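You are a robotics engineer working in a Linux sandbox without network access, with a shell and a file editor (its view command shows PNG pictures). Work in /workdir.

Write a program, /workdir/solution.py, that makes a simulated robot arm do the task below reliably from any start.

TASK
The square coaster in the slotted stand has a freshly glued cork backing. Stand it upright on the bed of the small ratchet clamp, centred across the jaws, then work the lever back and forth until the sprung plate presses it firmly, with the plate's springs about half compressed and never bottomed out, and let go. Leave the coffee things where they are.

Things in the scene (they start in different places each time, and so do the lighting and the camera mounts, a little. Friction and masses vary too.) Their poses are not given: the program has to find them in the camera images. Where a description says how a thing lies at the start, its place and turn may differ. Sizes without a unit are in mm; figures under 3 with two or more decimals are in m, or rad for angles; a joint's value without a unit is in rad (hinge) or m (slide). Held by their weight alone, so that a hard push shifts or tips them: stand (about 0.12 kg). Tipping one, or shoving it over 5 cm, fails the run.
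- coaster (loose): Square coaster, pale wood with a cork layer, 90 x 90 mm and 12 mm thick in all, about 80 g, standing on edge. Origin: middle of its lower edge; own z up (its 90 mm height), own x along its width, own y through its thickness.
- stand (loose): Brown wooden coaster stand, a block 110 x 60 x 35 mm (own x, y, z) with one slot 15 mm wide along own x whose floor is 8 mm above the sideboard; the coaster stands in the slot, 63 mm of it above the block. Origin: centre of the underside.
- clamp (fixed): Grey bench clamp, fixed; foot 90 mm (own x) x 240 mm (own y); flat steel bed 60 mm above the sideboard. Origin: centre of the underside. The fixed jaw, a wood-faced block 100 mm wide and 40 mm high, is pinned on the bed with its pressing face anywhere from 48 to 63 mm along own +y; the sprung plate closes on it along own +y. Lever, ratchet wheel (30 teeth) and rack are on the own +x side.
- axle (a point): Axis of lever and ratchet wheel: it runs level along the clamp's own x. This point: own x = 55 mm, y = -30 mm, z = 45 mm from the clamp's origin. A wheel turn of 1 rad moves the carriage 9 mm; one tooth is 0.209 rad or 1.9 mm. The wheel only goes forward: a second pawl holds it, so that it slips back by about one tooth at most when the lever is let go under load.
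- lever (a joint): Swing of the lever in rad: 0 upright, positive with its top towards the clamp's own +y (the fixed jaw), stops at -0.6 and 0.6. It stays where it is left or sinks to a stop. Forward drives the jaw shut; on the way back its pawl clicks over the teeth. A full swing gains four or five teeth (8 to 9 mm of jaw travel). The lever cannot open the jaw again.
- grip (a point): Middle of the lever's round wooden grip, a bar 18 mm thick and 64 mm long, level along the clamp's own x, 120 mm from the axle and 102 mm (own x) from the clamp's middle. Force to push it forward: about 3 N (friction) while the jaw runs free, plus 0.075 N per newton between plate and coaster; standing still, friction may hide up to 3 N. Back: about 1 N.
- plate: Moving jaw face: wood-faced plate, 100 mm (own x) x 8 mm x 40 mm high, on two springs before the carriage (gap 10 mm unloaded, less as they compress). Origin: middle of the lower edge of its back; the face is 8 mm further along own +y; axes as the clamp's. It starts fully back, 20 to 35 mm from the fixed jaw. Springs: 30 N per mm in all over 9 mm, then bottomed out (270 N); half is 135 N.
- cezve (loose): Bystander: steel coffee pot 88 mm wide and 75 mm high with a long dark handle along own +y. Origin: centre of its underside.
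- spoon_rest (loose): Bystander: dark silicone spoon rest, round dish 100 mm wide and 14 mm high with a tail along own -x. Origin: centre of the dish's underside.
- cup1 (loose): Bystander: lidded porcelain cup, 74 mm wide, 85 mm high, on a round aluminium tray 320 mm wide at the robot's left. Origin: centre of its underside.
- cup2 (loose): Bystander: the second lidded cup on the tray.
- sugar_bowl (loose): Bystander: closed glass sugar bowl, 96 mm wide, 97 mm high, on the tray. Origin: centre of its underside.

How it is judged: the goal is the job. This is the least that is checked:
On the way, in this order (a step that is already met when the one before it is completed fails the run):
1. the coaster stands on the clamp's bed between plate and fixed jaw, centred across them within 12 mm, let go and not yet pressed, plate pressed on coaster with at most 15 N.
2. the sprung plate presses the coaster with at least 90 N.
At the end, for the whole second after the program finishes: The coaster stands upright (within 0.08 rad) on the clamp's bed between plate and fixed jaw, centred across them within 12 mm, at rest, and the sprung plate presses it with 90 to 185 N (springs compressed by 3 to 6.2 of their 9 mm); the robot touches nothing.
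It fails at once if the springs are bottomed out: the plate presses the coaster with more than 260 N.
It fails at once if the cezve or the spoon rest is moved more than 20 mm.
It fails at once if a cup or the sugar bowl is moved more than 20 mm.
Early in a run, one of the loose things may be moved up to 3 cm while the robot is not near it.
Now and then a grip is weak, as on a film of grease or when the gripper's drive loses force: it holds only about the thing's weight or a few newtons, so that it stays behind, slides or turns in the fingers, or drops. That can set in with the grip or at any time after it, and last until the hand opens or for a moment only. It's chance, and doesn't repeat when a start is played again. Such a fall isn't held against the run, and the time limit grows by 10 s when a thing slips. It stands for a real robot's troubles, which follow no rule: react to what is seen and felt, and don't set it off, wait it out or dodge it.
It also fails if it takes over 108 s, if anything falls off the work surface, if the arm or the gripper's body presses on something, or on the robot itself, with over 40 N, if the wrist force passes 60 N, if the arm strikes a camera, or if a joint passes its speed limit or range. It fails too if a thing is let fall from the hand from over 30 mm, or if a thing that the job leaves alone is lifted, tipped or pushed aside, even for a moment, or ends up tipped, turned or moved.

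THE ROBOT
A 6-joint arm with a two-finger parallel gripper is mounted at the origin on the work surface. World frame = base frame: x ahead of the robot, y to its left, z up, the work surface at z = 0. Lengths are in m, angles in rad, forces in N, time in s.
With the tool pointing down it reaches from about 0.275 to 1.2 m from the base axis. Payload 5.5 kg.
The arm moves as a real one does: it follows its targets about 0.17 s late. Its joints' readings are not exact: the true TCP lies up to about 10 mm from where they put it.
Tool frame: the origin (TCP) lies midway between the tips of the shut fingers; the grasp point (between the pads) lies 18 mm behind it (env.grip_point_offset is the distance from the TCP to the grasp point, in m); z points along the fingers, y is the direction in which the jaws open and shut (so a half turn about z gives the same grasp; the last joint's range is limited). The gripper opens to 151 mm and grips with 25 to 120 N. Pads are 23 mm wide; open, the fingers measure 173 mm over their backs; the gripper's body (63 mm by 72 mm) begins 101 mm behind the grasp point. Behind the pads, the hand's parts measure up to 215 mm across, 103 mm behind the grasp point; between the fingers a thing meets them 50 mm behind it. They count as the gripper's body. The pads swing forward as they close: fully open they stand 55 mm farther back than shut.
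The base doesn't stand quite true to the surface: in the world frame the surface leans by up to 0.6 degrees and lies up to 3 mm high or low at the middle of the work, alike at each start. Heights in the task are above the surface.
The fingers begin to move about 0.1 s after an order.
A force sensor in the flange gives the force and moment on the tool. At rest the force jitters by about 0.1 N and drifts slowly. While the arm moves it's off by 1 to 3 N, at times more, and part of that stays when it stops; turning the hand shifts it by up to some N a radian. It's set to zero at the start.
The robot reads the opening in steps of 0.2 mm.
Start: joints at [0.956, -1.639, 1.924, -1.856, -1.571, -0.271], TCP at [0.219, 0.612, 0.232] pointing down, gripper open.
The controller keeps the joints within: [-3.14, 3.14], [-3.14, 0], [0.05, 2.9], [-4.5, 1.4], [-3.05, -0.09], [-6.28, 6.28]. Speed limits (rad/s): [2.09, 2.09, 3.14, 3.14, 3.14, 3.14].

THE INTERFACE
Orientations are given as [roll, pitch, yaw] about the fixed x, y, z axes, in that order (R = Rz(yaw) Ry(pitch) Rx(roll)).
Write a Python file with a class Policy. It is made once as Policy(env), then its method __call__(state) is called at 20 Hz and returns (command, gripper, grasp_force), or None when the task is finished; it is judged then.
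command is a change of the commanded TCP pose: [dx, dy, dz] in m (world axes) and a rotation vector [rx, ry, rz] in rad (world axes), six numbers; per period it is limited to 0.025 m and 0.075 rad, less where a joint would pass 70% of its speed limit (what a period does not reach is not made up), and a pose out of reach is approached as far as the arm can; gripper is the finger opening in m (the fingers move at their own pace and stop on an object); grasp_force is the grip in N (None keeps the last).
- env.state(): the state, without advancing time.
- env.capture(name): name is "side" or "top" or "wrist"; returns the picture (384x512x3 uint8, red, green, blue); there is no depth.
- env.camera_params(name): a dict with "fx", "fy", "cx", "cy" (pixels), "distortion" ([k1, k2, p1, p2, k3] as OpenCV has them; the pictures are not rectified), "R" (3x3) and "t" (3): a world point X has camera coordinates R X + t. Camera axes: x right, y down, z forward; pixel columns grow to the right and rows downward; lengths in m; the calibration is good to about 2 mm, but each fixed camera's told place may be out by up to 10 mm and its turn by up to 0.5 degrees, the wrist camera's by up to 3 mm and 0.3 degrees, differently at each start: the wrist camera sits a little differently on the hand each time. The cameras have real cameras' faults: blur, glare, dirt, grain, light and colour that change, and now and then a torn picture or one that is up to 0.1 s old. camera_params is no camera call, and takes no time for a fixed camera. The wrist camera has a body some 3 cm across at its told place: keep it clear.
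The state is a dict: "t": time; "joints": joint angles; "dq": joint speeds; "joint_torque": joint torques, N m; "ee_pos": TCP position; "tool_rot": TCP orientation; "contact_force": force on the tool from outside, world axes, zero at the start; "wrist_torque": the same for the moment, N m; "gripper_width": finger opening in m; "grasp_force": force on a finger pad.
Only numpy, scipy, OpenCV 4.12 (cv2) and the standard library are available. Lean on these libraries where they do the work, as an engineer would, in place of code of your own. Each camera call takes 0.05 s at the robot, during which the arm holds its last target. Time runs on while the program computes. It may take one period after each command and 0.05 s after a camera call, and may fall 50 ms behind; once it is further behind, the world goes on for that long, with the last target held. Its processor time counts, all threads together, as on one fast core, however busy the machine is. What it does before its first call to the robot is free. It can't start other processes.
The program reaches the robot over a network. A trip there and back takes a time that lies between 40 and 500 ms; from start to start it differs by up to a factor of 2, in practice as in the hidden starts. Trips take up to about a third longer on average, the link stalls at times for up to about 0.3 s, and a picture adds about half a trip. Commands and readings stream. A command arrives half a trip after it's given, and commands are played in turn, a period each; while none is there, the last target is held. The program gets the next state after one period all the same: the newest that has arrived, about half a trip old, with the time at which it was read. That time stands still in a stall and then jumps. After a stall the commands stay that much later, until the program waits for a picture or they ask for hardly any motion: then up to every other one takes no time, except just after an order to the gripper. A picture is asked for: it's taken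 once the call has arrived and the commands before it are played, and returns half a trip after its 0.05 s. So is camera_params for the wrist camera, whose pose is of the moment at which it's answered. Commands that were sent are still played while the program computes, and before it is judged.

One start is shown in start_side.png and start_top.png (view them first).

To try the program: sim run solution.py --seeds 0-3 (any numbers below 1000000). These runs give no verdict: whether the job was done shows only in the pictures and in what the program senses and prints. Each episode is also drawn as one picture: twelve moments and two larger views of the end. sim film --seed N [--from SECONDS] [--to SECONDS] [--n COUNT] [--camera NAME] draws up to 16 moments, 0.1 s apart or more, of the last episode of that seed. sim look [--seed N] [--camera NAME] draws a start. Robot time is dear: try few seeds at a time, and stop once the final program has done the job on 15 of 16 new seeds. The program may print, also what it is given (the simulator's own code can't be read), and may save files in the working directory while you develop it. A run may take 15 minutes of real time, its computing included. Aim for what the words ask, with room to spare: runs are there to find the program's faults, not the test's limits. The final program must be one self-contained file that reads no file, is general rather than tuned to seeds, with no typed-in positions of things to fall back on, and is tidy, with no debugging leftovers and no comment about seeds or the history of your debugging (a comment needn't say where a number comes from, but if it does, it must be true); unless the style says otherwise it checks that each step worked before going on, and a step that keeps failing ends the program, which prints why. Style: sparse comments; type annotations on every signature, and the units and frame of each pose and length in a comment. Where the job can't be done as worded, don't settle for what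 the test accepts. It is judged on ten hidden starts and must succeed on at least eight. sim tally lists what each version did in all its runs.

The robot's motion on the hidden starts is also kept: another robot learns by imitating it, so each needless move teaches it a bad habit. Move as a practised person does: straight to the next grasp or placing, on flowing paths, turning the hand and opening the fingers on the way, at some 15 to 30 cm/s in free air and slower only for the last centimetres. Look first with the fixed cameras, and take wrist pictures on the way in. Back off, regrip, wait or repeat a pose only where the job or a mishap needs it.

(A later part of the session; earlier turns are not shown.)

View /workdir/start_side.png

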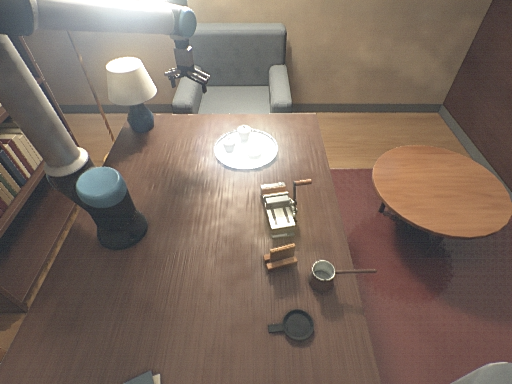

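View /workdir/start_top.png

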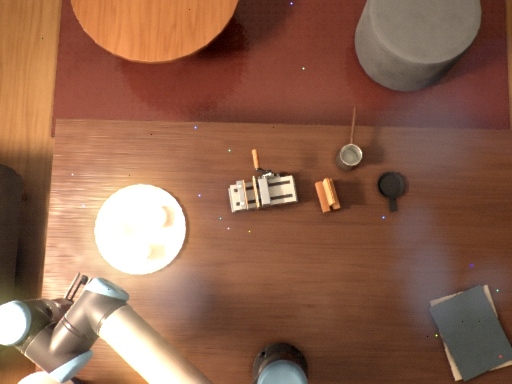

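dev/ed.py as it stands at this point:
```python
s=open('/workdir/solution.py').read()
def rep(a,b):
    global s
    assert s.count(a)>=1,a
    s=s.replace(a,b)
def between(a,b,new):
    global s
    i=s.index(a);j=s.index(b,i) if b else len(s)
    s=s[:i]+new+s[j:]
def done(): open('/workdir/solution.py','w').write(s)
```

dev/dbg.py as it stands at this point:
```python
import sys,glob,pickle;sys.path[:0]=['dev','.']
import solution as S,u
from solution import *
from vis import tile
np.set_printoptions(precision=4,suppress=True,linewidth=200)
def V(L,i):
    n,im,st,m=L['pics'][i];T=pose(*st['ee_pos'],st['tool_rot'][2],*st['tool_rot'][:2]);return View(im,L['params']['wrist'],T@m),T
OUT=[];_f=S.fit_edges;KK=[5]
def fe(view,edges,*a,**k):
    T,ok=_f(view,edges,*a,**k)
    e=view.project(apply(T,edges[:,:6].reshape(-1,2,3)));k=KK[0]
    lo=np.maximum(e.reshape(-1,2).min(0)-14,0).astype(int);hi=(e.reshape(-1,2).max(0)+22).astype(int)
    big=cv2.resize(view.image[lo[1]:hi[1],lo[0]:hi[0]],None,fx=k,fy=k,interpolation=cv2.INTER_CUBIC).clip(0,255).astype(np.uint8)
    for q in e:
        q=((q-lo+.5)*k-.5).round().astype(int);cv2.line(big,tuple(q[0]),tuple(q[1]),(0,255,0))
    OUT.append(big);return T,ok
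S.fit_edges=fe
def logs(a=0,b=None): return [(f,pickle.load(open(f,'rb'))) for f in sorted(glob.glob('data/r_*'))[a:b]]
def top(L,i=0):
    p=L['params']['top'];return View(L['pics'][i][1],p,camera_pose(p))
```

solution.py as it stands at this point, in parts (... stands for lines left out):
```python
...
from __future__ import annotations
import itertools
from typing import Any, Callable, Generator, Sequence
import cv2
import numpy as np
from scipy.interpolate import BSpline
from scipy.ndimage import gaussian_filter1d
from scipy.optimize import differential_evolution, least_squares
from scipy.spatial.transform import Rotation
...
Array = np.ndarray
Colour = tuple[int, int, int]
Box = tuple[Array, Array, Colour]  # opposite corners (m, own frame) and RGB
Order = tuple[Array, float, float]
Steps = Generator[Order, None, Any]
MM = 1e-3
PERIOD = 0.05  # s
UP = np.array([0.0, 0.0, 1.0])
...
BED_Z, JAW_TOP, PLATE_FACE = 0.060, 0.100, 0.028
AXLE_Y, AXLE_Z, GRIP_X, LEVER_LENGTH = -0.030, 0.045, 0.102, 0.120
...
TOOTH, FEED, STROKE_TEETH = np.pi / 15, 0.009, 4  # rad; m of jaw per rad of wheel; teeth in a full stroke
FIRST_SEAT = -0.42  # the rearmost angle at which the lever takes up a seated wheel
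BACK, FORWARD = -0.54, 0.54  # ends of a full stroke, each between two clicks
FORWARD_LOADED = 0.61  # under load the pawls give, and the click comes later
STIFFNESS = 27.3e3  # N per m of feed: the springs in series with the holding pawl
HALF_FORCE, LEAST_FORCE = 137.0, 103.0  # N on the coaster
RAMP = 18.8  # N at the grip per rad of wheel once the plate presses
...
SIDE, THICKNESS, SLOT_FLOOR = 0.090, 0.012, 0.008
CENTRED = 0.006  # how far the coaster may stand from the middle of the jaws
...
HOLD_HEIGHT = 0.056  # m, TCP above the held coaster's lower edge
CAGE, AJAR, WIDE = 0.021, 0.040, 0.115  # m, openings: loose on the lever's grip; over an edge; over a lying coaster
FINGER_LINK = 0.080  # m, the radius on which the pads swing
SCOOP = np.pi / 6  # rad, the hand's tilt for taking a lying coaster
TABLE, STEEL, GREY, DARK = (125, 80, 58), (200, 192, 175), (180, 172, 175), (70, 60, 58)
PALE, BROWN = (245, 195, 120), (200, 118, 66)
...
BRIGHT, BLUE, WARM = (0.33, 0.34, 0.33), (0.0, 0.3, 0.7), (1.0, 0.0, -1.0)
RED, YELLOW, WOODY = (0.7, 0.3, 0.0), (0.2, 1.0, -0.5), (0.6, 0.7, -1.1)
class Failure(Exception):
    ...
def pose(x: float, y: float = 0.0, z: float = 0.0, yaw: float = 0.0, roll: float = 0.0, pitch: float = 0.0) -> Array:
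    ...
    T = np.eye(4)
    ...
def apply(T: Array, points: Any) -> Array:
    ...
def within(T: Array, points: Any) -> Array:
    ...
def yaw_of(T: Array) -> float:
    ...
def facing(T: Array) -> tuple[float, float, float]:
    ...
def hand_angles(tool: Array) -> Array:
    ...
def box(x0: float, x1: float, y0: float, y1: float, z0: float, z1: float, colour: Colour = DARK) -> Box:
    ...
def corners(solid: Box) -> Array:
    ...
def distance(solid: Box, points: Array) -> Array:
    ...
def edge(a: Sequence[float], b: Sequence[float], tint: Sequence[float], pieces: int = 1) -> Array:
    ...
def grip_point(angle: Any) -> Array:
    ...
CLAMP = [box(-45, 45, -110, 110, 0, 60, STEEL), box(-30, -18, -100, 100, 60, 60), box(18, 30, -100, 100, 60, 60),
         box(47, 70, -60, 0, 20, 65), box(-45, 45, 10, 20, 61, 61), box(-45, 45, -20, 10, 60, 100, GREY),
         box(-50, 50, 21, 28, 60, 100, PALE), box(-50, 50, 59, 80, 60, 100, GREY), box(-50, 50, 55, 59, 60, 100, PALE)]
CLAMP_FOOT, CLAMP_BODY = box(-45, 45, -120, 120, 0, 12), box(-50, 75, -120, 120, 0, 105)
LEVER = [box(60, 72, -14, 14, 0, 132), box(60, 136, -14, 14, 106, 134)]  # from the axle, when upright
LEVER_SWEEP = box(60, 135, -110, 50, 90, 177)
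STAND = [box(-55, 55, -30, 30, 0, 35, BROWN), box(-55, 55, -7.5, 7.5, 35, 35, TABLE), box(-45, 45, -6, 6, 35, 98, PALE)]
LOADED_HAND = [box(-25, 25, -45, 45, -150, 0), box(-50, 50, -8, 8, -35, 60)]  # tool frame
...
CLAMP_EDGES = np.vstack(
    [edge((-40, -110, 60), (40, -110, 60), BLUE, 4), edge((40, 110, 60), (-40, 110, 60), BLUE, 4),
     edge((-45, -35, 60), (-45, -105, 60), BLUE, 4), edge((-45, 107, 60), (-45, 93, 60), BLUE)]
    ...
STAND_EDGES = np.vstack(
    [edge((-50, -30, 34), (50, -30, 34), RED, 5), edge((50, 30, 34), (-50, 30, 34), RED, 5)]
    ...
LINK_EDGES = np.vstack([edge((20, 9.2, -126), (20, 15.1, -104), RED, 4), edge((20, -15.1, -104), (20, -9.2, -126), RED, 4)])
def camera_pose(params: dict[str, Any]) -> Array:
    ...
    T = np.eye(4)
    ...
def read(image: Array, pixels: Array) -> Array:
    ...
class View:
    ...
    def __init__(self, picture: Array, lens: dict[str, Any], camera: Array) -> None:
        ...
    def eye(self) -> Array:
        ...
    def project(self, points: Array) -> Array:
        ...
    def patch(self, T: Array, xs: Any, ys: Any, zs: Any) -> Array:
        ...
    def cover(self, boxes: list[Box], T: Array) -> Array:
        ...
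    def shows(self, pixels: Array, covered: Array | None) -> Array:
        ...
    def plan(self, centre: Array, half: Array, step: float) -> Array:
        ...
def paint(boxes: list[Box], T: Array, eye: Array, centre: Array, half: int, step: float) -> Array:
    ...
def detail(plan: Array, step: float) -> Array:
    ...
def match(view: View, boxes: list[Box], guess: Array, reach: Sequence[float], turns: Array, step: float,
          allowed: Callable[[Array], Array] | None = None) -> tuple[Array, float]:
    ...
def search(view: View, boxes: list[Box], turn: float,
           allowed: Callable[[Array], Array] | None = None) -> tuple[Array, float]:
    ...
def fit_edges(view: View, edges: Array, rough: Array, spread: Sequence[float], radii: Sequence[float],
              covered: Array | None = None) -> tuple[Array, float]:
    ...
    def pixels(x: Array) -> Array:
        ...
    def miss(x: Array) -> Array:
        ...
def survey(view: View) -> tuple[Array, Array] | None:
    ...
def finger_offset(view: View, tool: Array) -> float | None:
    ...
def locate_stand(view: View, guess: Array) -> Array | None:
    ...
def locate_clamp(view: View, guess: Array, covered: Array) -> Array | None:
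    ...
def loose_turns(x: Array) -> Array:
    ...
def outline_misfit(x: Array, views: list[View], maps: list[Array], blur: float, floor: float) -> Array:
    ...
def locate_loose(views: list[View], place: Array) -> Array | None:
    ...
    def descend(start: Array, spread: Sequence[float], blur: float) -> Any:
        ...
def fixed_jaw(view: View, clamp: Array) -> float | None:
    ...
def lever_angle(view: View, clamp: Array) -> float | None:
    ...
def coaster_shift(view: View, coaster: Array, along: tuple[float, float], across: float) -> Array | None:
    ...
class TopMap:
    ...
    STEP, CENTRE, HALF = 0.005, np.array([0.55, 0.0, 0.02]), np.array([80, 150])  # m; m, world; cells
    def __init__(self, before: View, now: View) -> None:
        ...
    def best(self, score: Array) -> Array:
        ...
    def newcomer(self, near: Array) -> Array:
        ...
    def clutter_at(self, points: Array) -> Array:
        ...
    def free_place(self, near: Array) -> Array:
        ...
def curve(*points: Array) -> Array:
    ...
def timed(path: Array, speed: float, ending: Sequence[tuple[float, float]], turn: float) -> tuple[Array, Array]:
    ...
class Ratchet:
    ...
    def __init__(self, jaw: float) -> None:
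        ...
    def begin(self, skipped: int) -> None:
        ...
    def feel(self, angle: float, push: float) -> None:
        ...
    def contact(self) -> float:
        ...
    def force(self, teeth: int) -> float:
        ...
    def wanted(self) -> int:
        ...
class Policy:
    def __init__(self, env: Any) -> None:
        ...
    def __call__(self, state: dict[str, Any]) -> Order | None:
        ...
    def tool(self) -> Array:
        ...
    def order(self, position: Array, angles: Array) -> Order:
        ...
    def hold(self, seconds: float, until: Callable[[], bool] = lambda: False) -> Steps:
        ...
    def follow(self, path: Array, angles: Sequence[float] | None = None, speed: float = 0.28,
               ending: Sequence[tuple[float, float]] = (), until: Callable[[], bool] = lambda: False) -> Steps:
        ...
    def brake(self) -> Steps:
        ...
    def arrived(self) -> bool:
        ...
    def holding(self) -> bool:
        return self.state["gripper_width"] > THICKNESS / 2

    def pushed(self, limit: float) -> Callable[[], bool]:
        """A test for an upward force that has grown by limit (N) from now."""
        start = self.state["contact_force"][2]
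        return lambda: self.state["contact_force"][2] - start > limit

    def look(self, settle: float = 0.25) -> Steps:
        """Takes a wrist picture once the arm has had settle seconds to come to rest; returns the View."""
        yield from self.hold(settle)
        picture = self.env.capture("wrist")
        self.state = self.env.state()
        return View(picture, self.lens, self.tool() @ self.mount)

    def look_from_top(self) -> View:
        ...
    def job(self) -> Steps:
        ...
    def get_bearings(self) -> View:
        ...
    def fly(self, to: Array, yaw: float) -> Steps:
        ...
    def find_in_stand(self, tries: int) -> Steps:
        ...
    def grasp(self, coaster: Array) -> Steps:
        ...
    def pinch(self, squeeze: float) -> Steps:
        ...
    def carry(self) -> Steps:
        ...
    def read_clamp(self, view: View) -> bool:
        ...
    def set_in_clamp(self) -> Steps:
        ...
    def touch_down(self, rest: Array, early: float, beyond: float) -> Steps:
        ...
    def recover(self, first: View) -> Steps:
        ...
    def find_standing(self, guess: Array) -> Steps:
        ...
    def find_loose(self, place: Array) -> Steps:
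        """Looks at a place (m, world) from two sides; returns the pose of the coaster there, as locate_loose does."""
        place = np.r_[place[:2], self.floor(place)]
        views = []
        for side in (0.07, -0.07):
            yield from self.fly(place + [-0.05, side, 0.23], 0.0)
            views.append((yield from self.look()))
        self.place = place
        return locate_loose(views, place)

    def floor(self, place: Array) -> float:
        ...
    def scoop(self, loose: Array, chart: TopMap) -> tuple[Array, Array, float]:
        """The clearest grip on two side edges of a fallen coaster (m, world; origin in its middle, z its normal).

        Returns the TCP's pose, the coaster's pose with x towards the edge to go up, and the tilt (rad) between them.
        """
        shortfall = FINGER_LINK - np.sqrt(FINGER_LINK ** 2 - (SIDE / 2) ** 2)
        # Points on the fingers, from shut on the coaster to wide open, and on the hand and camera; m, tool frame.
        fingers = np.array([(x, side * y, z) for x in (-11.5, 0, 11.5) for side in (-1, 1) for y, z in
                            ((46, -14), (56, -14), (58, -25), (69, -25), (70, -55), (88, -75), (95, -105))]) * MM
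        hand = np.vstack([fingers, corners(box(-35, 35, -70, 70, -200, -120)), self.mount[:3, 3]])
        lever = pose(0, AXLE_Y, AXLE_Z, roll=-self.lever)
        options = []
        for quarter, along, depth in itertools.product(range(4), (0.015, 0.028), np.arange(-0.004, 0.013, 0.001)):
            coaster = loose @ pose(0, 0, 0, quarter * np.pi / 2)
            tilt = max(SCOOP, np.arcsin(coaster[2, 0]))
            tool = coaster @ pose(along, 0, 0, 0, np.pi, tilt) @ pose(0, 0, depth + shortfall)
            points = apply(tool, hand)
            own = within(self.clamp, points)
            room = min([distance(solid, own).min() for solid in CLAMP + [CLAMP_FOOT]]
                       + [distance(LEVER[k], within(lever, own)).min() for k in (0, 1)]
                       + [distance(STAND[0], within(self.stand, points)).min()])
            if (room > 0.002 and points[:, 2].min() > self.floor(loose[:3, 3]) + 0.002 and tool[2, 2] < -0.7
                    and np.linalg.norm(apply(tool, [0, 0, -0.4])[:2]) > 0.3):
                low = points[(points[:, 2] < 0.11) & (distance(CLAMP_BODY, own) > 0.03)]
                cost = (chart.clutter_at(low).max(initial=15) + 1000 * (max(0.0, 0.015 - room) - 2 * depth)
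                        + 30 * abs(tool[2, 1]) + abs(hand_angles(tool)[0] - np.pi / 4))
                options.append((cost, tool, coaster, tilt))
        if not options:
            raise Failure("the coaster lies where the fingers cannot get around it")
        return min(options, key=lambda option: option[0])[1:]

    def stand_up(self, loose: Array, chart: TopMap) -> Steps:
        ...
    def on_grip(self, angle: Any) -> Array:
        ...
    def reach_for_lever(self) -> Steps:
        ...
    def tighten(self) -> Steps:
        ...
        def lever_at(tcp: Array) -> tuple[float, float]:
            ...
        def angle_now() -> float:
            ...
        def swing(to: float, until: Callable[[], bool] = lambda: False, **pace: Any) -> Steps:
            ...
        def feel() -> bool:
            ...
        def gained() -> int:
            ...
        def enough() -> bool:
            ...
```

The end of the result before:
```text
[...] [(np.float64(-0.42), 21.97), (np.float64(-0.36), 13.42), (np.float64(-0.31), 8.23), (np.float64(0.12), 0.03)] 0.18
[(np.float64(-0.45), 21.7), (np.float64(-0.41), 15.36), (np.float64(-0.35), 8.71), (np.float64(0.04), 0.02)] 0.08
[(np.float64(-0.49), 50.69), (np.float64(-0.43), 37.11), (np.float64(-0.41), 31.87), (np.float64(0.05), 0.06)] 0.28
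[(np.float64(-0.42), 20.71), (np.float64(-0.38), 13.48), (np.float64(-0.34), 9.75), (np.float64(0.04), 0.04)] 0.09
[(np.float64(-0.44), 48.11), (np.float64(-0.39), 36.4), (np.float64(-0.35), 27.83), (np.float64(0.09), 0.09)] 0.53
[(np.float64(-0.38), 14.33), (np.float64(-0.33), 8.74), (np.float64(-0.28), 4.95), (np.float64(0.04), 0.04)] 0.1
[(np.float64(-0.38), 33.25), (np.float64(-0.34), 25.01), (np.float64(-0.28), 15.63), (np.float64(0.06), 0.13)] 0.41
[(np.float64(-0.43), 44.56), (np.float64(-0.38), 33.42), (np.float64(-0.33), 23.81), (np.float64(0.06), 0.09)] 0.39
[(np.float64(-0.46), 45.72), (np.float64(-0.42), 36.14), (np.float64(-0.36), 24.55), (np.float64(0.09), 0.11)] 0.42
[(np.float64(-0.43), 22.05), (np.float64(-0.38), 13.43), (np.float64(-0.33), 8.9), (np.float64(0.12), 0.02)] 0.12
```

```bash
cd /workdir; sed -i 's/settle: float = 0.25/settle: float = 0.3/' solution.py; F='DBG (survey|links|lever|jaw|clamp)'; echo hover > dev/fault; sim run dev/wrap.py --seeds 19-20 | grep -vE "$F";  echo lift > dev/fault; sim run dev/wrap.py --seeds 21 | grep -vE "$F"; echo descent > dev/fault; sim run dev/wrap.py --seeds 22 | grep -vE "$F"
```

```text
seed 19: ran (55.14 s, 0.53 s of it while the program computed)
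  peaks (forces smoothed over 0.04 s; joint_speed as a share of its limit): {'wrist_N': 26.2, 'joint_speed': 0.5}
  printed:
    /workdir/data/r_1799221445582_2d82.pkl
    DBG stand 0.73112952709198 0.9444444444444444 [ 0.4571 -0.2704  0.0048] [0.0407 0.0301 0.4186]
    DBG corner 0.003 0.0005 0.3881432703073639
    INJECT hover 8.9
    The coaster is not where it should be: looking for it.
    DBG loose -0.9032091615455491 -0.8797906371099609 [ 0.3749  0.1532  0.0873  0.4604 -0.1711 -0.3239]
    DBG scoop [0.3792 0.1648 0.0685] [ 1.2426  0.0326 -0.015 ] 0.5235987755982988
    DBG stand up at [0.65   0.165  0.0048]
    DBG corner 0.0005 0.0 0.36296729989262366
    DBG corner 0.0015 0.0005 0.3793134404086943
    DBG 13 13 seen 58.9000000000005 felt 59.2150000000005 0.43842642568051815 [0.6545 1.7273 0.2581]
    Done: the plate presses the coaster with about 144 N.
    job ended 52.3167
seed 20: ran (19.41 s, 0.47 s of it while the program computed)
  peaks (forces smoothed over 0.04 s; joint_speed as a share of its limit): {'wrist_N': 6.54, 'joint_speed': 0.44}
  printed:
    /workdir/data/r_1799221445582_9dcd.pkl
    DBG stand 0.6996084451675415 1.0 [ 0.4886 -0.3958  0.0044] [ 0.0371 -0.0036  0.4189]
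    DBG corner -0.007 -0.0005 0.4893194675317919
    INJECT hover 8.9833
    The coaster is not where it should be: looking for it.
    DBG loose -0.9820336656911033 -0.9653276524373464 [ 0.3155  0.0394  0.0084  0.0215  0.0001 -0.5622]
    Giving up: the coaster lies where the fingers cannot get around it.
    job ended 17.5833
seed 19 drawn, picture: /workdir/pics/film_36_19.png
seed 20 drawn, picture: /workdir/pics/film_36_20.png
2 run
seed 21: ran (61.34 s, 0.54 s of it while the program computed)
  peaks (forces smoothed over 0.04 s; joint_speed as a share of its limit): {'wrist_N': 26.02, 'joint_speed': 0.54}
  printed:
    /workdir/data/r_1799221524672_7629.pkl
    DBG stand 0.7173543572425842 0.9444444444444444 [ 0.5657 -0.3102  0.0063] [0.0434 0.0242 0.417 ]
    DBG corner 0.0055 0.0005 0.5354294300229487
    INJECT lift 7.0667
    The coaster is not where it should be: looking for it.
    DBG stand 0.24262595176696777 0.3888888888888889 [ 0.5749 -0.2621  0.0215] [ 0.0331 -0.0545  0.4082]
    DBG loose -0.9543129418577467 -0.9050196196351732 [ 0.5877 -0.2529  0.032  -0.4849  0.0832 -0.0116]
    DBG scoop [ 0.5869 -0.2657  0.0272] [-1.6037  0.0367 -0.0746] 0.5235987755982988
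    DBG stand up at [ 0.37   -0.195   0.0063]
    DBG corner 0.004 -0.001 0.4587717742058669
    DBG corner 0.0015 -0.0005 0.5247759453842811
    DBG 15 15 seen 62.60000000000062 felt 63.140000000000626 0.5384834110736847 [0.3181 0.9859 0.543 ]
    Done: the plate presses the coaster with about 140 N.
    job ended 58.4583
seed 21 drawn, picture: /workdir/pics/film_37_21.png
1 run
seed 22: ran (27.53 s, 0.23 s of it while the program computed)
  peaks (forces smoothed over 0.04 s; joint_speed as a share of its limit): {'wrist_N': 46.7, 'joint_speed': 0.32}
  printed:
    /workdir/data/r_1799221608122_fc47.pkl
    DBG stand 0.7177791595458984 1.0 [ 0.6501 -0.2724  0.0049] [0.0307 0.0077 0.4184]
    DBG corner -0.0045000000000000005 0.0005 0.5273704230237842
    DBG corner 0.0005 -0.0005 0.923793837901494
    INJECT descent 11.2167
    DBG corner 0.0055 -0.001 0.512612888187779
    DBG 15 15 seen 63.000000000000625 felt 63.13500000000063 0.4826009273529053 [-0.073   1.3605 -0.0067]
    Done: the plate presses the coaster with about 140 N.
    job ended 24.6583
seed 22 drawn, picture: /workdir/pics/film_38_22.png
1 run
```

```bash
cd /workdir; python3 - <<'E'
import sys;sys.path.insert(0,'dev')
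from ed import *
rep("np.arange(-0.004, 0.013, 0.001)","np.arange(-0.007, 0.013, 0.001)")
rep("place + [-0.05, side, 0.23]","place + [-0.03, side, 0.23]")
done()
from dbg import *
L=pickle.load(open(glob.glob('data/r_*fc47*')[0],'rb'))
for s in L['st']:
    if 11.1<s['t']<12.7: print(s['t'],round(s['ee_pos'][2]-L['info']['spot'][2],4),s['contact_force'].round(1),round(s['grasp_force']),round(s['gripper_width'],4))
for f,L in logs(-14): print(f,[p[0][0] for p in L['pics']])
E
sed -n '1,140p;480,1100p' solution.py
```

```text
11.1167 0.0915 [0.  2.4 0.1] 25 0.0111
11.1667 0.0854 [ 0.4  3.  -0.1] 25 0.0111
11.2167 0.0791 [0.2 2.6 0.4] 25 0.0111
11.2667 0.0723 [0.4 2.3 0.3] 25 0.0111
11.3167 0.0654 [-0.8  2.1 -0.7] 25 0.0111
11.35 0.0612 [-0.9  2.2  0. ] 25 0.0111
11.4167 0.0535 [-0.   2.1 -0.1] 25 0.0111
11.4667 0.0482 [-0.2  1.5 -1.1] 25 0.0111
11.5083 0.044 [-0.1  2.  -1.3] 25 0.0111
11.5583 0.039 [ 0.2  1.3 -0.8] 25 0.0111
11.5917 0.0357 [-0.1  2.5 -0.6] 0 0.0124
11.6667 0.0284 [-0.2  1.7  0.4] 0 0.0135
11.7 0.0252 [-0.2  1.   0.5] 0 0.0135
11.7667 0.019 [ 0.5  1.4 -0.2] 0 0.0135
11.825 0.0153 [-8.7 -3.6 38.3] 25 0.0113
11.875 0.0134 [-8.1 -4.9 39.8] 26 0.0113
11.9167 0.012 [-7.6 -5.5 42.6] 28 0.0115
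11.9417 0.0112 [-7.3 -5.8 43.1] 28 0.0115
12.025 0.0092 [-5.9 -7.1 45.5] 30 0.0115
12.0667 0.0085 [-5.7 -7.8 46.3] 30 0.0115
12.125 0.0081 [-4.4 -7.9 43.9] 30 0.0115
12.1667 0.0082 [ 0.6 -6.6 31.1] 29 0.0115
12.225 0.0074 [-0.7  1.9 -0.4] 0 0.0177
12.6 0.0063 [-0.1  1.6  0.3] 0 0.04
12.65 0.0063 [-0.2  1.7  0.4] 0 0.04
12.6917 0.0063 [-0.2  1.7  0.4] 0 0.04
data/r_1799220980752_42d6.pkl ['t', 'w', 't', 'w', 'w', 'w', 'w', 'w']
data/r_1799221094074_cd2d.pkl ['t', 'w', 't', 'w', 'w']
data/r_1799221094136_8e99.pkl ['t', 'w', 't', 'w', 'w']
data/r_1799221094164_9487.pkl ['t', 'w', 't', 'w', 'w']
data/r_1799221121598_0c14.pkl ['t', 'w', 'w', 't', 'w', 'w']
data/r_1799221121602_395c.pkl ['t', 'w', 'w']
data/r_1799221147783_bf57.pkl ['t', 'w', 'w', 't', 'w', 'w']
data/r_1799221287861_2b7d.pkl ['t', 'w', 't', 'w', 'w', 'w', 'w', 'w', 'w']
data/r_1799221287864_bad0.pkl ['t', 'w', 't', 'w', 'w', 'w', 'w', 'w']
data/r_1799221287927_a8f4.pkl ['t', 'w', 't', 'w', 'w']
data/r_1799221445582_2d82.pkl ['t', 'w', 'w', 't', 'w', 'w', 'w', 'w', 'w']
data/r_1799221445582_9dcd.pkl ['t', 'w', 'w', 't', 'w', 'w']
data/r_1799221524672_7629.pkl ['t', 'w', 'w', 't', 'w', 'w', 'w', 'w', 'w']
data/r_1799221608122_fc47.pkl ['t', 'w', 'w', 'w', 'w']
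"""Stands the coaster in the ratchet clamp and works the lever until the springs are half compressed.

Lengths are in m and angles in rad unless noted. A pose is a 4x4 transform, in the world frame unless noted.
"""
from __future__ import annotations

import itertools
from typing import Any, Callable, Generator, Sequence

import cv2
import numpy as np
from scipy.interpolate import BSpline
from scipy.ndimage import gaussian_filter1d
from scipy.optimize import differential_evolution, least_squares
from scipy.spatial.transform import Rotation

cv2.setNumThreads(1)

Array = np.ndarray
Colour = tuple[int, int, int]
Box = tuple[Array, Array, Colour]  # opposite corners (m, own frame) and RGB
Order = tuple[Array, float, float]
Steps = Generator[Order, None, Any]

MM = 1e-3
PERIOD = 0.05  # s
UP = np.array([0.0, 0.0, 1.0])

# Clamp, m in its own frame.
BED_Z, JAW_TOP, PLATE_FACE = 0.060, 0.100, 0.028
AXLE_Y, AXLE_Z, GRIP_X, LEVER_LENGTH = -0.030, 0.045, 0.102, 0.120
# Ratchet. Lever angles (rad) are those of the hand that guides the grip.
TOOTH, FEED, STROKE_TEETH = np.pi / 15, 0.009, 4  # rad; m of jaw per rad of wheel; teeth in a full stroke
FIRST_SEAT = -0.42  # the rearmost angle at which the lever takes up a seated wheel
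BACK, FORWARD = -0.54, 0.54  # ends of a full stroke, each between two clicks
FORWARD_LOADED = 0.61  # under load the pawls give, and the click comes later
STIFFNESS = 27.3e3  # N per m of feed: the springs in series with the holding pawl
HALF_FORCE, LEAST_FORCE = 137.0, 103.0  # N on the coaster
RAMP = 18.8  # N at the grip per rad of wheel once the plate presses
# Coaster and stand, m in their own frames.
SIDE, THICKNESS, SLOT_FLOOR = 0.090, 0.012, 0.008
CENTRED = 0.006  # how far the coaster may stand from the middle of the jaws
# Hand.
HOLD_HEIGHT = 0.056  # m, TCP above the held coaster's lower edge
CAGE, AJAR, WIDE = 0.021, 0.040, 0.115  # m, openings: loose on the lever's grip; over an edge; over a lying coaster
FINGER_LINK = 0.080  # m, the radius on which the pads swing
SCOOP = np.pi / 6  # rad, the hand's tilt for taking a lying coaster

TABLE, STEEL, GREY, DARK = (125, 80, 58), (200, 192, 175), (180, 172, 175), (70, 60, 58)
PALE, BROWN = (245, 195, 120), (200, 118, 66)
# Mixes of the red, green and blue channels.
BRIGHT, BLUE, WARM = (0.33, 0.34, 0.33), (0.0, 0.3, 0.7), (1.0, 0.0, -1.0)
RED, YELLOW, WOODY = (0.7, 0.3, 0.0), (0.2, 1.0, -0.5), (0.6, 0.7, -1.1)


class Failure(Exception):
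    """A step that keeps failing."""


# ---------------------------------------------------------------- geometry

def pose(x: float, y: float = 0.0, z: float = 0.0, yaw: float = 0.0, roll: float = 0.0, pitch: float = 0.0) -> Array:
    """Pose from a place (m) and angles (rad) in the parent frame."""
    T = np.eye(4)
    T[:3, :3] = Rotation.from_euler("xyz", [roll, pitch, yaw]).as_matrix()
    T[:3, 3] = x, y, z
    return T


def apply(T: Array, points: Any) -> Array:
    """Points (m) from T's own frame into its parent frame."""
    return np.asarray(points, float) @ T[:3, :3].T + T[:3, 3]


def within(T: Array, points: Any) -> Array:
    """Points (m) from T's parent frame into its own frame."""
    return (np.asarray(points, float) - T[:3, 3]) @ T[:3, :3]


def yaw_of(T: Array) -> float:
    return float(np.arctan2(T[1, 0], T[0, 0]))


def facing(T: Array) -> tuple[float, float, float]:
    """Hand angles (rad) that point it down with its jaws along the own y of a pose."""
    return yaw_of(T), 0.0, 0.0


def hand_angles(tool: Array) -> Array:
    """Yaw, pitch and roll from pointing down (rad) of a TCP pose, with the yaw least far from the start's."""
    roll, pitch, yaw = Rotation.from_matrix(tool[:3, :3] * [1, -1, -1]).as_euler("xyz")
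    return np.array([(yaw + 0.75 * np.pi) % (2 * np.pi) - 0.75 * np.pi, pitch, roll])


def box(x0: float, x1: float, y0: float, y1: float, z0: float, z1: float, colour: Colour = DARK) -> Box:
    """Box from its extents in mm, own frame."""
    return np.array([x0, y0, z0]) * MM, np.array([x1, y1, z1]) * MM, colour


def corners(solid: Box) -> Array:
    """A box's corners (m, own frame), those of its top in the odd rows."""
    return np.stack(np.meshgrid(*zip(*solid[:2]), indexing="ij"), -1).reshape(8, 3)


def distance(solid: Box, points: Array) -> Array:
    """Distances (m) of points (m, own frame) from a box."""
    return np.linalg.norm(points - np.clip(points, *solid[:2]), axis=-1)


def edge(a: Sequence[float], b: Sequence[float], tint: Sequence[float], pieces: int = 1) -> Array:
    """Rows of (start, end, tint) for an edge from a to b (mm, own frame).

    The tint is stronger to the left of the edge as the camera sees it.
    """
    ends = np.linspace(a, b, pieces + 1) * MM
    return np.c_[ends[:-1], ends[1:], np.tile(tint, (pieces, 1))]


def grip_point(angle: Any) -> Array:
    """Middle of the lever's grip (m, clamp frame) at one or more lever angles (rad)."""
    angle = np.asarray(angle, float)
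    return np.stack([np.full_like(angle, GRIP_X), AXLE_Y + LEVER_LENGTH * np.sin(angle),
                     AXLE_Z + LEVER_LENGTH * np.cos(angle)], -1)


# Boxes are listed in the order in which they are painted.
CLAMP = [box(-45, 45, -110, 110, 0, 60, STEEL), box(-30, -18, -100, 100, 60, 60), box(18, 30, -100, 100, 60, 60),
         box(47, 70, -60, 0, 20, 65), box(-45, 45, 10, 20, 61, 61), box(-45, 45, -20, 10, 60, 100, GREY),
         box(-50, 50, 21, 28, 60, 100, PALE), box(-50, 50, 59, 80, 60, 100, GREY), box(-50, 50, 55, 59, 60, 100, PALE)]
CLAMP_FOOT, CLAMP_BODY = box(-45, 45, -120, 120, 0, 12), box(-50, 75, -120, 120, 0, 105)
LEVER = [box(60, 72, -14, 14, 0, 132), box(60, 136, -14, 14, 106, 134)]  # from the axle, when upright
LEVER_SWEEP = box(60, 135, -110, 50, 90, 177)
STAND = [box(-55, 55, -30, 30, 0, 35, BROWN), box(-55, 55, -7.5, 7.5, 35, 35, TABLE), box(-45, 45, -6, 6, 35, 98, PALE)]
LOADED_HAND = [box(-25, 25, -45, 45, -150, 0), box(-50, 50, -8, 8, -35, 60)]  # tool frame

# The bed's outline and its two dark stripes.
CLAMP_EDGES = np.vstack(
    [edge((-40, -110, 60), (40, -110, 60), BLUE, 4), edge((40, 110, 60), (-40, 110, 60), BLUE, 4),
     edge((-45, -35, 60), (-45, -105, 60), BLUE, 4), edge((-45, 107, 60), (-45, 93, 60), BLUE)]
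    + [edge((x - 6, -97, 60), (x - 6, -35, 60), BRIGHT, 3) for x in (-24, 24)]

def timed(path: Array, speed: float, ending: Sequence[tuple[float, float]], turn: float) -> tuple[Array, Array]:
    """Points (m, world) of a path a period apart, from rest to rest, and the share of a turn (rad) made at each.

    speed is in m/s; ending holds slow-downs, each as (last m, m/s).
    """
    accel, spin = 0.8, 1.0  # m/s^2; rad/s
    length = np.r_[0, np.cumsum(np.linalg.norm(np.diff(path, axis=0), axis=1))]
    s = np.linspace(0, max(length[-1], 1e-6), 300)
    even = np.stack([np.interp(s, length, axis) for axis in path.T], 1)
    heading = gaussian_filter1d(np.gradient(even, s, axis=0), 2, axis=0)
    bend = np.linalg.norm(np.gradient(heading, s, axis=0), axis=1)
    turned = np.sin(np.pi / 2 * np.minimum(s / s[-1] / 0.9, 1)) ** 2
    cap = np.minimum(speed, np.sqrt(accel / np.maximum(bend, 1e-6)))
    cap = np.minimum(cap, spin / np.maximum(turn * np.gradient(turned, s), 1e-6))
    for last, slow in ending:
        cap = np.where(s > s[-1] - last, np.minimum(cap, slow), cap)
    cap[[0, -1]] = 0
    v = np.sqrt((cap ** 2 + 2 * accel * np.abs(s[:, None] - s)).min(1))
    t = np.r_[0, np.cumsum(2 * np.diff(s) / (v[1:] + v[:-1]))]
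    at = np.interp(np.linspace(0, t[-1], int(np.ceil(t[-1] / PERIOD)) + 1), t, s)[1:]
    return np.stack([np.interp(at, s, axis) for axis in even.T], 1), np.interp(at, s, turned)


# ---------------------------------------------------------------- ratchet

class Ratchet:
    """Counts the wheel's teeth and, from the force on the grip, refines where the plate meets the coaster."""

    def __init__(self, jaw: float) -> None:
        """jaw is the fixed jaw's face as seen (m, clamp's y)."""
        self.seen = (jaw - PLATE_FACE - THICKNESS) / FEED  # wheel angle at contact, rad
        self.teeth = 0
        self.leads: list[float] = []  # wheel angle less lever angle in each forward stroke, rad
        self.samples: list[tuple[float, float, float]] = []  # lever angle, wheel angle, push (N)
        self.stroke, self.returning, self.turned_at, self.furthest = -1, True, 0.0, np.inf

    def begin(self, skipped: int) -> None:
        """Notes a forward stroke that starts skipped teeth short of the rearmost one."""
        self.leads.append((self.teeth - skipped) * TOOTH - FIRST_SEAT)

    def feel(self, angle: float, push: float) -> None:
        """Takes a reading of the lever's angle (rad) and the push (N); readings lag the commands by a varying time."""
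        if self.returning:
            self.furthest = min(self.furthest, angle)
            if angle > self.furthest + 0.04 and self.stroke + 1 < len(self.leads):
                self.stroke, self.returning, self.turned_at = self.stroke + 1, False, self.furthest
        elif angle < self.furthest - 0.04:
            self.returning, self.furthest = True, angle
        elif angle > self.furthest + 0.002:
            self.furthest = angle
            if angle > self.turned_at + 0.25:
                self.samples.append((angle, angle + self.leads[self.stroke], push))

    def contact(self) -> float:
        """Wheel angle (rad) at which the springs begin to give, from what was seen and felt."""
        if len(self.samples) < 12:
            return self.seen
        lever, wheel, push = np.array(self.samples).T
        # Friction and the pawls' ripple depend on the lever's angle alone.
        phase = 2 * np.pi * lever / TOOTH
        idle = np.c_[np.ones_like(lever), lever, np.cos(phase), np.sin(phase), np.cos(2 * phase), np.sin(2 * phase)]
        options = self.seen + np.arange(-0.6, 0.6, 0.005)
        rest = push[:, None] - RAMP * np.maximum(wheel[:, None] - options, 0)
        rest -= idle @ np.linalg.lstsq(idle, rest, rcond=None)[0]
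        cost = (rest ** 2).sum(0) / 2.0 ** 2 + np.log1p(((options - self.seen) / 0.04) ** 2)
        return float(options[cost.argmin()])

    def force(self, teeth: int) -> float:
        """Force (N) on the coaster with the wheel held at that tooth."""
        return STIFFNESS * FEED * (teeth * TOOTH - self.contact())

    def wanted(self) -> int:
        """The tooth that comes nearest to half compression."""
        return round((self.contact() + HALF_FORCE / (STIFFNESS * FEED)) / TOOTH)


# ---------------------------------------------------------------- the job

class Policy:
    def __init__(self, env: Any) -> None:
        self.env = env
        self.state: dict[str, Any] = env.state()
        self.position = np.array(self.state["ee_pos"], float)  # commanded TCP, m, world
        self.angles = np.array([self.state["tool_rot"][2], 0.0, 0.0])  # commanded yaw, pitch and roll from down, rad
        self.opening, self.squeeze = float(self.state["gripper_width"]), 25.0  # m; N
        self.lens: dict[str, Any] = {}
        self.mount = np.eye(4)  # wrist camera, m, tool frame
        self.calibrated = False
        self.home = self.position, self.angles[0]  # out of the top camera's way: m, world; rad
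        self.clamp, self.stand = np.eye(4), np.eye(4)  # m, world
        self.jaw, self.lever = 0.0, 0.0  # the fixed jaw's face, m, clamp's y; rad
        self.gap: Array | None = None  # the coaster's pose between the jaws, m, world
        self.stride = np.zeros(3)  # last commanded step, m, world
        self.steps = self.job()

    def __call__(self, state: dict[str, Any]) -> Order | None:
        self.state = state
        try:
            return next(self.steps, None)
        except Failure as failure:
            print(f"Giving up: {failure}.")
            return None

    def tool(self) -> Array:
        """The TCP's pose as last read (m, world)."""
        roll, pitch, yaw = self.state["tool_rot"]
        return pose(*self.state["ee_pos"], yaw, roll, pitch)

    def order(self, position: Array, angles: Array) -> Order:
        """The order that takes the commanded TCP to a position (m, world) and a yaw, pitch and roll (rad)."""
        old, new = (Rotation.from_euler("xyz", a[::-1] + [np.pi, 0, 0]) for a in (self.angles, angles))
        command = np.r_[position - self.position, (new * old.inv()).as_rotvec()]
        self.position, self.angles = position, angles
        return command, self.opening, self.squeeze

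    def hold(self, seconds: float, until: Callable[[], bool] = lambda: False) -> Steps:
        """Keeps still; returns whether until ended it."""
        for _ in range(round(seconds / PERIOD)):
            if until():
                return True
            yield self.order(self.position, self.angles)
        return False

    def follow(self, path: Array, angles: Sequence[float] | None = None, speed: float = 0.28,
               ending: Sequence[tuple[float, float]] = (), until: Callable[[], bool] = lambda: False) -> Steps:
        """Moves the TCP along a path (m, world), turning to angles on the way; returns whether until cut it short."""
< truncated lines 308-432 >
...elf.holding()

    def carry(self) -> Steps:
        """Lifts the coaster to above the clamp; returns whether it is still held."""
        over = apply(self.clamp, [-0.01, -0.015, 0])
        over[2] = self.stand[2, 3] + 0.245
        corner = np.r_[self.position[:2], over[2]]
        # The nearer the clamp, the sooner the coaster has to be up.
        foot = within(self.clamp, self.position - HOLD_HEIGHT * UP)
        room = min(distance(CLAMP_BODY, foot), distance(LEVER_SWEEP, foot)) - 0.04
        share = np.clip(room / np.linalg.norm(over - corner), 0.1, 0.9)
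        path = curve(self.position, self.position + 0.02 * UP, self.position + 0.06 * UP, corner,
                     corner + share * (over - corner), over)
        yield from self.follow(path, facing(self.clamp), until=lambda: not self.holding())
        return self.holding()

    def read_clamp(self, view: View) -> bool:
        """Measures the clamp, its fixed jaw and its lever in a wrist view; returns whether all were seen."""
        clamp = locate_clamp(view, self.clamp, view.cover(LOADED_HAND, self.tool()))
        if clamp is None:
            return False
        jaw, lever = fixed_jaw(view, clamp), lever_angle(view, clamp)
        if jaw is None or lever is None:
            return False
        self.clamp, self.jaw, self.lever = clamp, jaw, lever
        play = jaw - PLATE_FACE - THICKNESS
        self.gap = clamp @ pose(0, jaw - min(0.005, play / 2) - THICKNESS / 2, BED_Z)
        return True

    def set_in_clamp(self) -> Steps:
        """Stands the held coaster between the jaws and lets go; returns whether it stands there, centred."""
        held = pose(0, 0, HOLD_HEIGHT, 0, np.pi)  # the coaster, m, tool frame
        for step in (0.0, 0.0, 0.02, -0.04):
            yield from self.fly(self.position + step * self.clamp[:3, 1], yaw_of(self.clamp))
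            view = yield from self.look()
            if not self.holding():
                return False
            if self.read_clamp(view):
                break
        else:
            raise Failure("the wrist camera does not show the clamp's jaws and lever")
        # A coaster that has slid down in the fingers shows its far corner nearer.
        shift = coaster_shift(view, self.tool() @ held, (-0.012, 0.028), 0.005)
        if shift is None:
            aside, slid, doubt = 0.0, 0.0, 0.025
        else:
            eye = within(held, self.mount[:3, 3])
            aside, slid = shift[1], max(0.0, shift[0] - MM) * (eye[2] - SIDE) / (eye[0] + SIDE / 2)
            doubt = 0.004 if abs(shift[0]) < 0.003 else 0.010
        rest = apply(self.gap, [0, -aside, HOLD_HEIGHT + slid])
        self.spot = rest
        struck = self.pushed(15)
        path = curve(self.position, rest + 0.10 * UP, rest + 0.05 * UP, rest + doubt * UP)
        stopped = yield from self.follow(path, facing(self.clamp), speed=0.18, ending=[(0.05, 0.10), (0.005, 0.03)],
                                         until=lambda: struck() or not self.holding())
        felt = not stopped and (yield from self.touch_down(rest, 0.4 * doubt, 0.002 + slid / 4))
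        self.opening = AJAR
        if felt and self.holding() and slid < 0.004 and abs(self.position[2] - rest[2]) < 0.004:
            yield from self.hold(0.15)
            return True
        view = yield from self.look(0.35)
        low = self.position[2] < self.gap[2, 3] + SIDE
        return low and coaster_shift(view, self.gap, (-CENTRED, CENTRED), 0.008) is not None

    def touch_down(self, rest: Array, early: float, beyond: float) -> Steps:
        """Creeps down to where the load should rest (TCP, m, world) and up to beyond (m) further.

        Goes slowest from early (m) above that. Returns whether it was felt to rest.
        """
        touched = self.pushed(5)
        path = curve(self.position, rest - beyond * UP)
        if not ((yield from self.follow(path, None, 0.008, [(early + beyond, 0.0035)], touched))
                or (yield from self.hold(0.3, touched))):
            return False
        # The target has run ahead of the reading: take that back.
        yield self.order(np.r_[self.position[:2], min(self.state["ee_pos"][2], self.position[2] + 0.003)], self.angles)
        return True

    def recover(self, first: View) -> Steps:
        """Finds a lost coaster, standing it up if it lies; returns its standing pose (m, world).

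        first is the top camera's view from the start.
        """
        self.opening = AJAR
        lost_at, clear = self.position, self.stand[2, 3] + 0.21
        yield from self.hold(0.2)
        if lost_at[2] < clear:
            yield from self.follow(curve(lost_at, np.r_[lost_at[:2], clear]), speed=0.2)
        coaster = None
        if np.linalg.norm((lost_at - self.stand[:3, 3])[:2]) < 0.1:
            coaster = yield from self.find_in_stand(1)
        elif self.gap is not None and np.linalg.norm((lost_at - self.gap[:3, 3])[:2]) < 0.05:
            coaster = yield from self.find_standing(self.gap)
        if coaster is not None:
            return coaster
        yield from self.fly(*self.home)
        yield from self.hold(0.3)
        chart = TopMap(first, self.look_from_top())
        loose = yield from self.find_loose(chart.newcomer(lost_at))
        if loose is None:
            return None
        standing = yield from self.stand_up(loose, chart)
        return None if standing is None else (yield from self.find_standing(standing))

    def find_standing(self, guess: Array) -> Steps:
        """Goes over a coaster that should stand free at about that pose (m, world); returns its pose, if seen."""
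        self.opening = AJAR
        yield from self.fly(np.r_[apply(guess, [-0.03, 0, 0])[:2], self.stand[2, 3] + 0.21], yaw_of(guess))
        view = yield from self.look()
        shift = coaster_shift(view, guess, (-0.03, 0.03), 0.01)
        return None if shift is None else guess @ pose(*shift)

    def find_loose(self, place: Array) -> Steps:
        """Looks at a place (m, world) from two sides; returns the pose of the coaster there, as locate_loose does."""
        place = np.r_[place[:2], self.floor(place)]
        views = []
        for side in (0.07, -0.07):
            yield from self.fly(place + [-0.03, side, 0.23], 0.0)
            views.append((yield from self.look()))
        self.place = place
        return locate_loose(views, place)

    def floor(self, place: Array) -> float:
        """Height (m, world) of the surface at a place (m, world), between those of the stand and the clamp."""
        stand, span = self.stand[:3, 3], self.clamp[:3, 3] - self.stand[:3, 3]
        share = 0.0 if self.gap is None else np.clip((place - stand) @ span / (span @ span), 0, 1)
        return float(stand[2] + share * span[2])

    def scoop(self, loose: Array, chart: TopMap) -> tuple[Array, Array, float]:
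        """The clearest grip on two side edges of a fallen coaster (m, world; origin in its middle, z its normal).

        Returns the TCP's pose, the coaster's pose with x towards the edge to go up, and the tilt (rad) between them.
        """
        shortfall = FINGER_LINK - np.sqrt(FINGER_LINK ** 2 - (SIDE / 2) ** 2)
        # Points on the fingers, from shut on the coaster to wide open, and on the hand and camera; m, tool frame.
        fingers = np.array([(x, side * y, z) for x in (-11.5, 0, 11.5) for side in (-1, 1) for y, z in
                            ((46, -14), (56, -14), (58, -25), (69, -25), (70, -55), (88, -75), (95, -105))]) * MM
        hand = np.vstack([fingers, corners(box(-35, 35, -70, 70, -200, -120)), self.mount[:3, 3]])
        lever = pose(0, AXLE_Y, AXLE_Z, roll=-self.lever)
        options = []
        for quarter, along, depth in itertools.product(range(4), (0.015, 0.028), np.arange(-0.007, 0.013, 0.001)):
            coaster = loose @ pose(0, 0, 0, quarter * np.pi / 2)
            tilt = max(SCOOP, np.arcsin(coaster[2, 0]))
            tool = coaster @ pose(along, 0, 0, 0, np.pi, tilt) @ pose(0, 0, depth + shortfall)
            points = apply(tool, hand)
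            own = within(self.clamp, points)
            room = min([distance(solid, own).min() for solid in CLAMP + [CLAMP_FOOT]]
                       + [distance(LEVER[k], within(lever, own)).min() for k in (0, 1)]
                       + [distance(STAND[0], within(self.stand, points)).min()])
            if (room > 0.002 and points[:, 2].min() > self.floor(loose[:3, 3]) + 0.002 and tool[2, 2] < -0.7
                    and np.linalg.norm(apply(tool, [0, 0, -0.4])[:2]) > 0.3):
                low = points[(points[:, 2] < 0.11) & (distance(CLAMP_BODY, own) > 0.03)]
                cost = (chart.clutter_at(low).max(initial=15) + 1000 * (max(0.0, 0.015 - room) - 2 * depth)
                        + 30 * abs(tool[2, 1]) + abs(hand_angles(tool)[0] - np.pi / 4))
                options.append((cost, tool, coaster, tilt))
        if not options:
            raise Failure("the coaster lies where the fingers cannot get around it")
        return min(options, key=lambda option: option[0])[1:]

    def stand_up(self, loose: Array, chart: TopMap) -> Steps:
        """Stands a fallen coaster on a bare part of the surface; returns its pose (m, world) unless it slipped."""
        tool, coaster, tilt = self.scoop(loose, chart)
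        spot, high = tool[:3, 3], self.stand[2, 3] + 0.27
        print('DBG scoop', spot, hand_angles(tool), tilt)
        self.opening = WIDE
        yield from self.follow(curve(self.position, np.r_[spot[:2], self.position[2]]), hand_angles(tool))
        if (yield from self.follow(curve(self.position, spot), None, 0.15, [(0.05, 0.04)], self.pushed(12))):
            raise Failure("something is in the way of the fingers around the fallen coaster")
        if not (yield from self.pinch(60.0)):
            return None
        place = chart.free_place(spot)
        standing = pose(*place[:2], self.floor(place))
        upright = pose(0, 0, 0, np.pi / 2, np.pi, tilt - np.pi / 2)
        rest = standing[:3, 3] - apply(upright, within(tool, apply(coaster, [-SIDE / 2, 0, 0])))
        print('DBG stand up at', standing[:3, 3])
        yield from self.follow(curve(spot, np.r_[spot[:2], high]), until=lambda: not self.holding())
        yield from self.follow(curve(self.position, np.r_[rest[:2], high]), hand_angles(upright),
                               until=lambda: not self.holding())
        if not self.holding():
            return None
        yield from self.follow(curve(self.position, rest + 0.008 * UP), None, 0.2, [(0.02, 0.04)], self.pushed(12))
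        yield from self.touch_down(rest, 0.008, 0.008)
        self.opening = WIDE
        yield from self.hold(0.5)
        clear = self.position - 0.05 * upright[:3, 2]
        yield from self.follow(curve(self.position, clear, np.r_[clear[:2], standing[2, 3] + 0.19]), speed=0.2)
        return standing

    def on_grip(self, angle: Any) -> Array:
        """TCP (m, world) with the pads beside the lever's grip at one or more lever angles (rad)."""
        return apply(self.clamp, grip_point(angle)) - self.env.grip_point_offset * UP

    def reach_for_lever(self) -> Steps:
        spot, high = self.on_grip(self.lever), max(self.position[2], self.clamp[2, 3] + 0.20)
        top = np.r_[self.position[:2], high]
        path = curve(self.position, (self.position + top) / 2, top, np.r_[spot[:2], high], spot + 0.03 * UP, spot)
        if (yield from self.follow(path, speed=0.22, ending=[(0.025, 0.10)], until=self.pushed(25))):
            raise Failure("the hand struck something on its way to the lever")
        self.opening = CAGE

    def tighten(self) -> Steps:
        """Works the lever up to the tooth nearest half compression; returns the force (N) on the coaster."""
        ratchet = Ratchet(self.jaw)
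        zero = np.array(self.state["contact_force"])

        def lever_at(tcp: Array) -> tuple[float, float]:
            _, y, z = within(self.clamp, tcp + self.env.grip_point_offset * UP) - [0, AXLE_Y, AXLE_Z]
            return float(np.arctan2(y, z)), float(np.hypot(y, z))

        def angle_now() -> float:
            return lever_at(self.position)[0]

        def swing(to: float, until: Callable[[], bool] = lambda: False, **pace: Any) -> Steps:
            path = self.on_grip(np.linspace(angle_now(), to, 60))
            for order in self.follow(path, until=until, **pace):
                feel()
                yield order

        def feel() -> bool:
            angle, radius = lever_at(self.state["ee_pos"])
            force = (self.state["contact_force"] - zero) @ self.clamp[:3, :3]
            if abs(radius - LEVER_LENGTH) < 0.004:
                # One pad pushes, and the gripper reports the mean of both.
                ratchet.feel(angle, 2 * self.state["grasp_force"] * np.cos(angle) + force[2] * np.sin(angle))
            if abs(force[1]) > 42:
                raise Failure("the lever is jammed")
            return self.arrived()

        # The odd teeth come first, so that the last stroke has the springs' whole ramp and a tooth to spare.
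        free = ratchet.wanted() - (STROKE_TEETH - 1)
        while ratchet.teeth < free:
            count = (free - ratchet.teeth - 1) % STROKE_TEETH + 1
            skipped = int(np.clip((angle_now() - BACK + 0.04) // TOOTH, 0, STROKE_TEETH - count))
            if angle_now() > BACK + skipped * TOOTH + 0.04:
                yield from swing(BACK + skipped * TOOTH, speed=0.2)
            ratchet.begin(skipped)
            yield from swing(FORWARD - (STROKE_TEETH - skipped - count) * TOOTH, speed=0.16)
            ratchet.teeth += count

        def gained() -> int:
            return round((angle_now() - FORWARD_LOADED) / TOOTH) + STROKE_TEETH

        def enough() -> bool:
            past = angle_now() - FORWARD_LOADED - (gained() - STROKE_TEETH) * TOOTH
            return gained() > 0 and -0.012 < past < 0.03 and ratchet.teeth + gained() >= ratchet.wanted()

        for _ in range(3):
            yield from swing(BACK, speed=0.2)
            ratchet.begin(0)
            yield from swing(FORWARD_LOADED, enough, speed=0.12, ending=[(0.11, 0.06)])
            ratchet.teeth += gained()
            yield from swing(FIRST_SEAT + gained() * TOOTH - 0.07, speed=0.08)
            yield from self.hold(2.0, lambda: feel() and ratchet.returning)
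            print('DBG', ratchet.teeth, free + 3, 'seen', ratchet.seen * 9 + 40, 'felt', ratchet.contact() * 9 + 40, self.state["grasp_force"], (self.state["contact_force"] - zero) @ self.clamp[:3, :3])
            self.teeth = ratchet.teeth
            if (zero - self.state["contact_force"]) @ self.clamp[:3, 1] > 3 and self.state["grasp_force"] > 1.5:
                ratchet.teeth -= 1  # the springs still bear on the lever: the last tooth did not catch
            force = ratchet.force(ratchet.teeth)
            if force >= LEAST_FORCE:
                return force
        raise Failure(f"the plate presses with only about {force:.0f} N")
```

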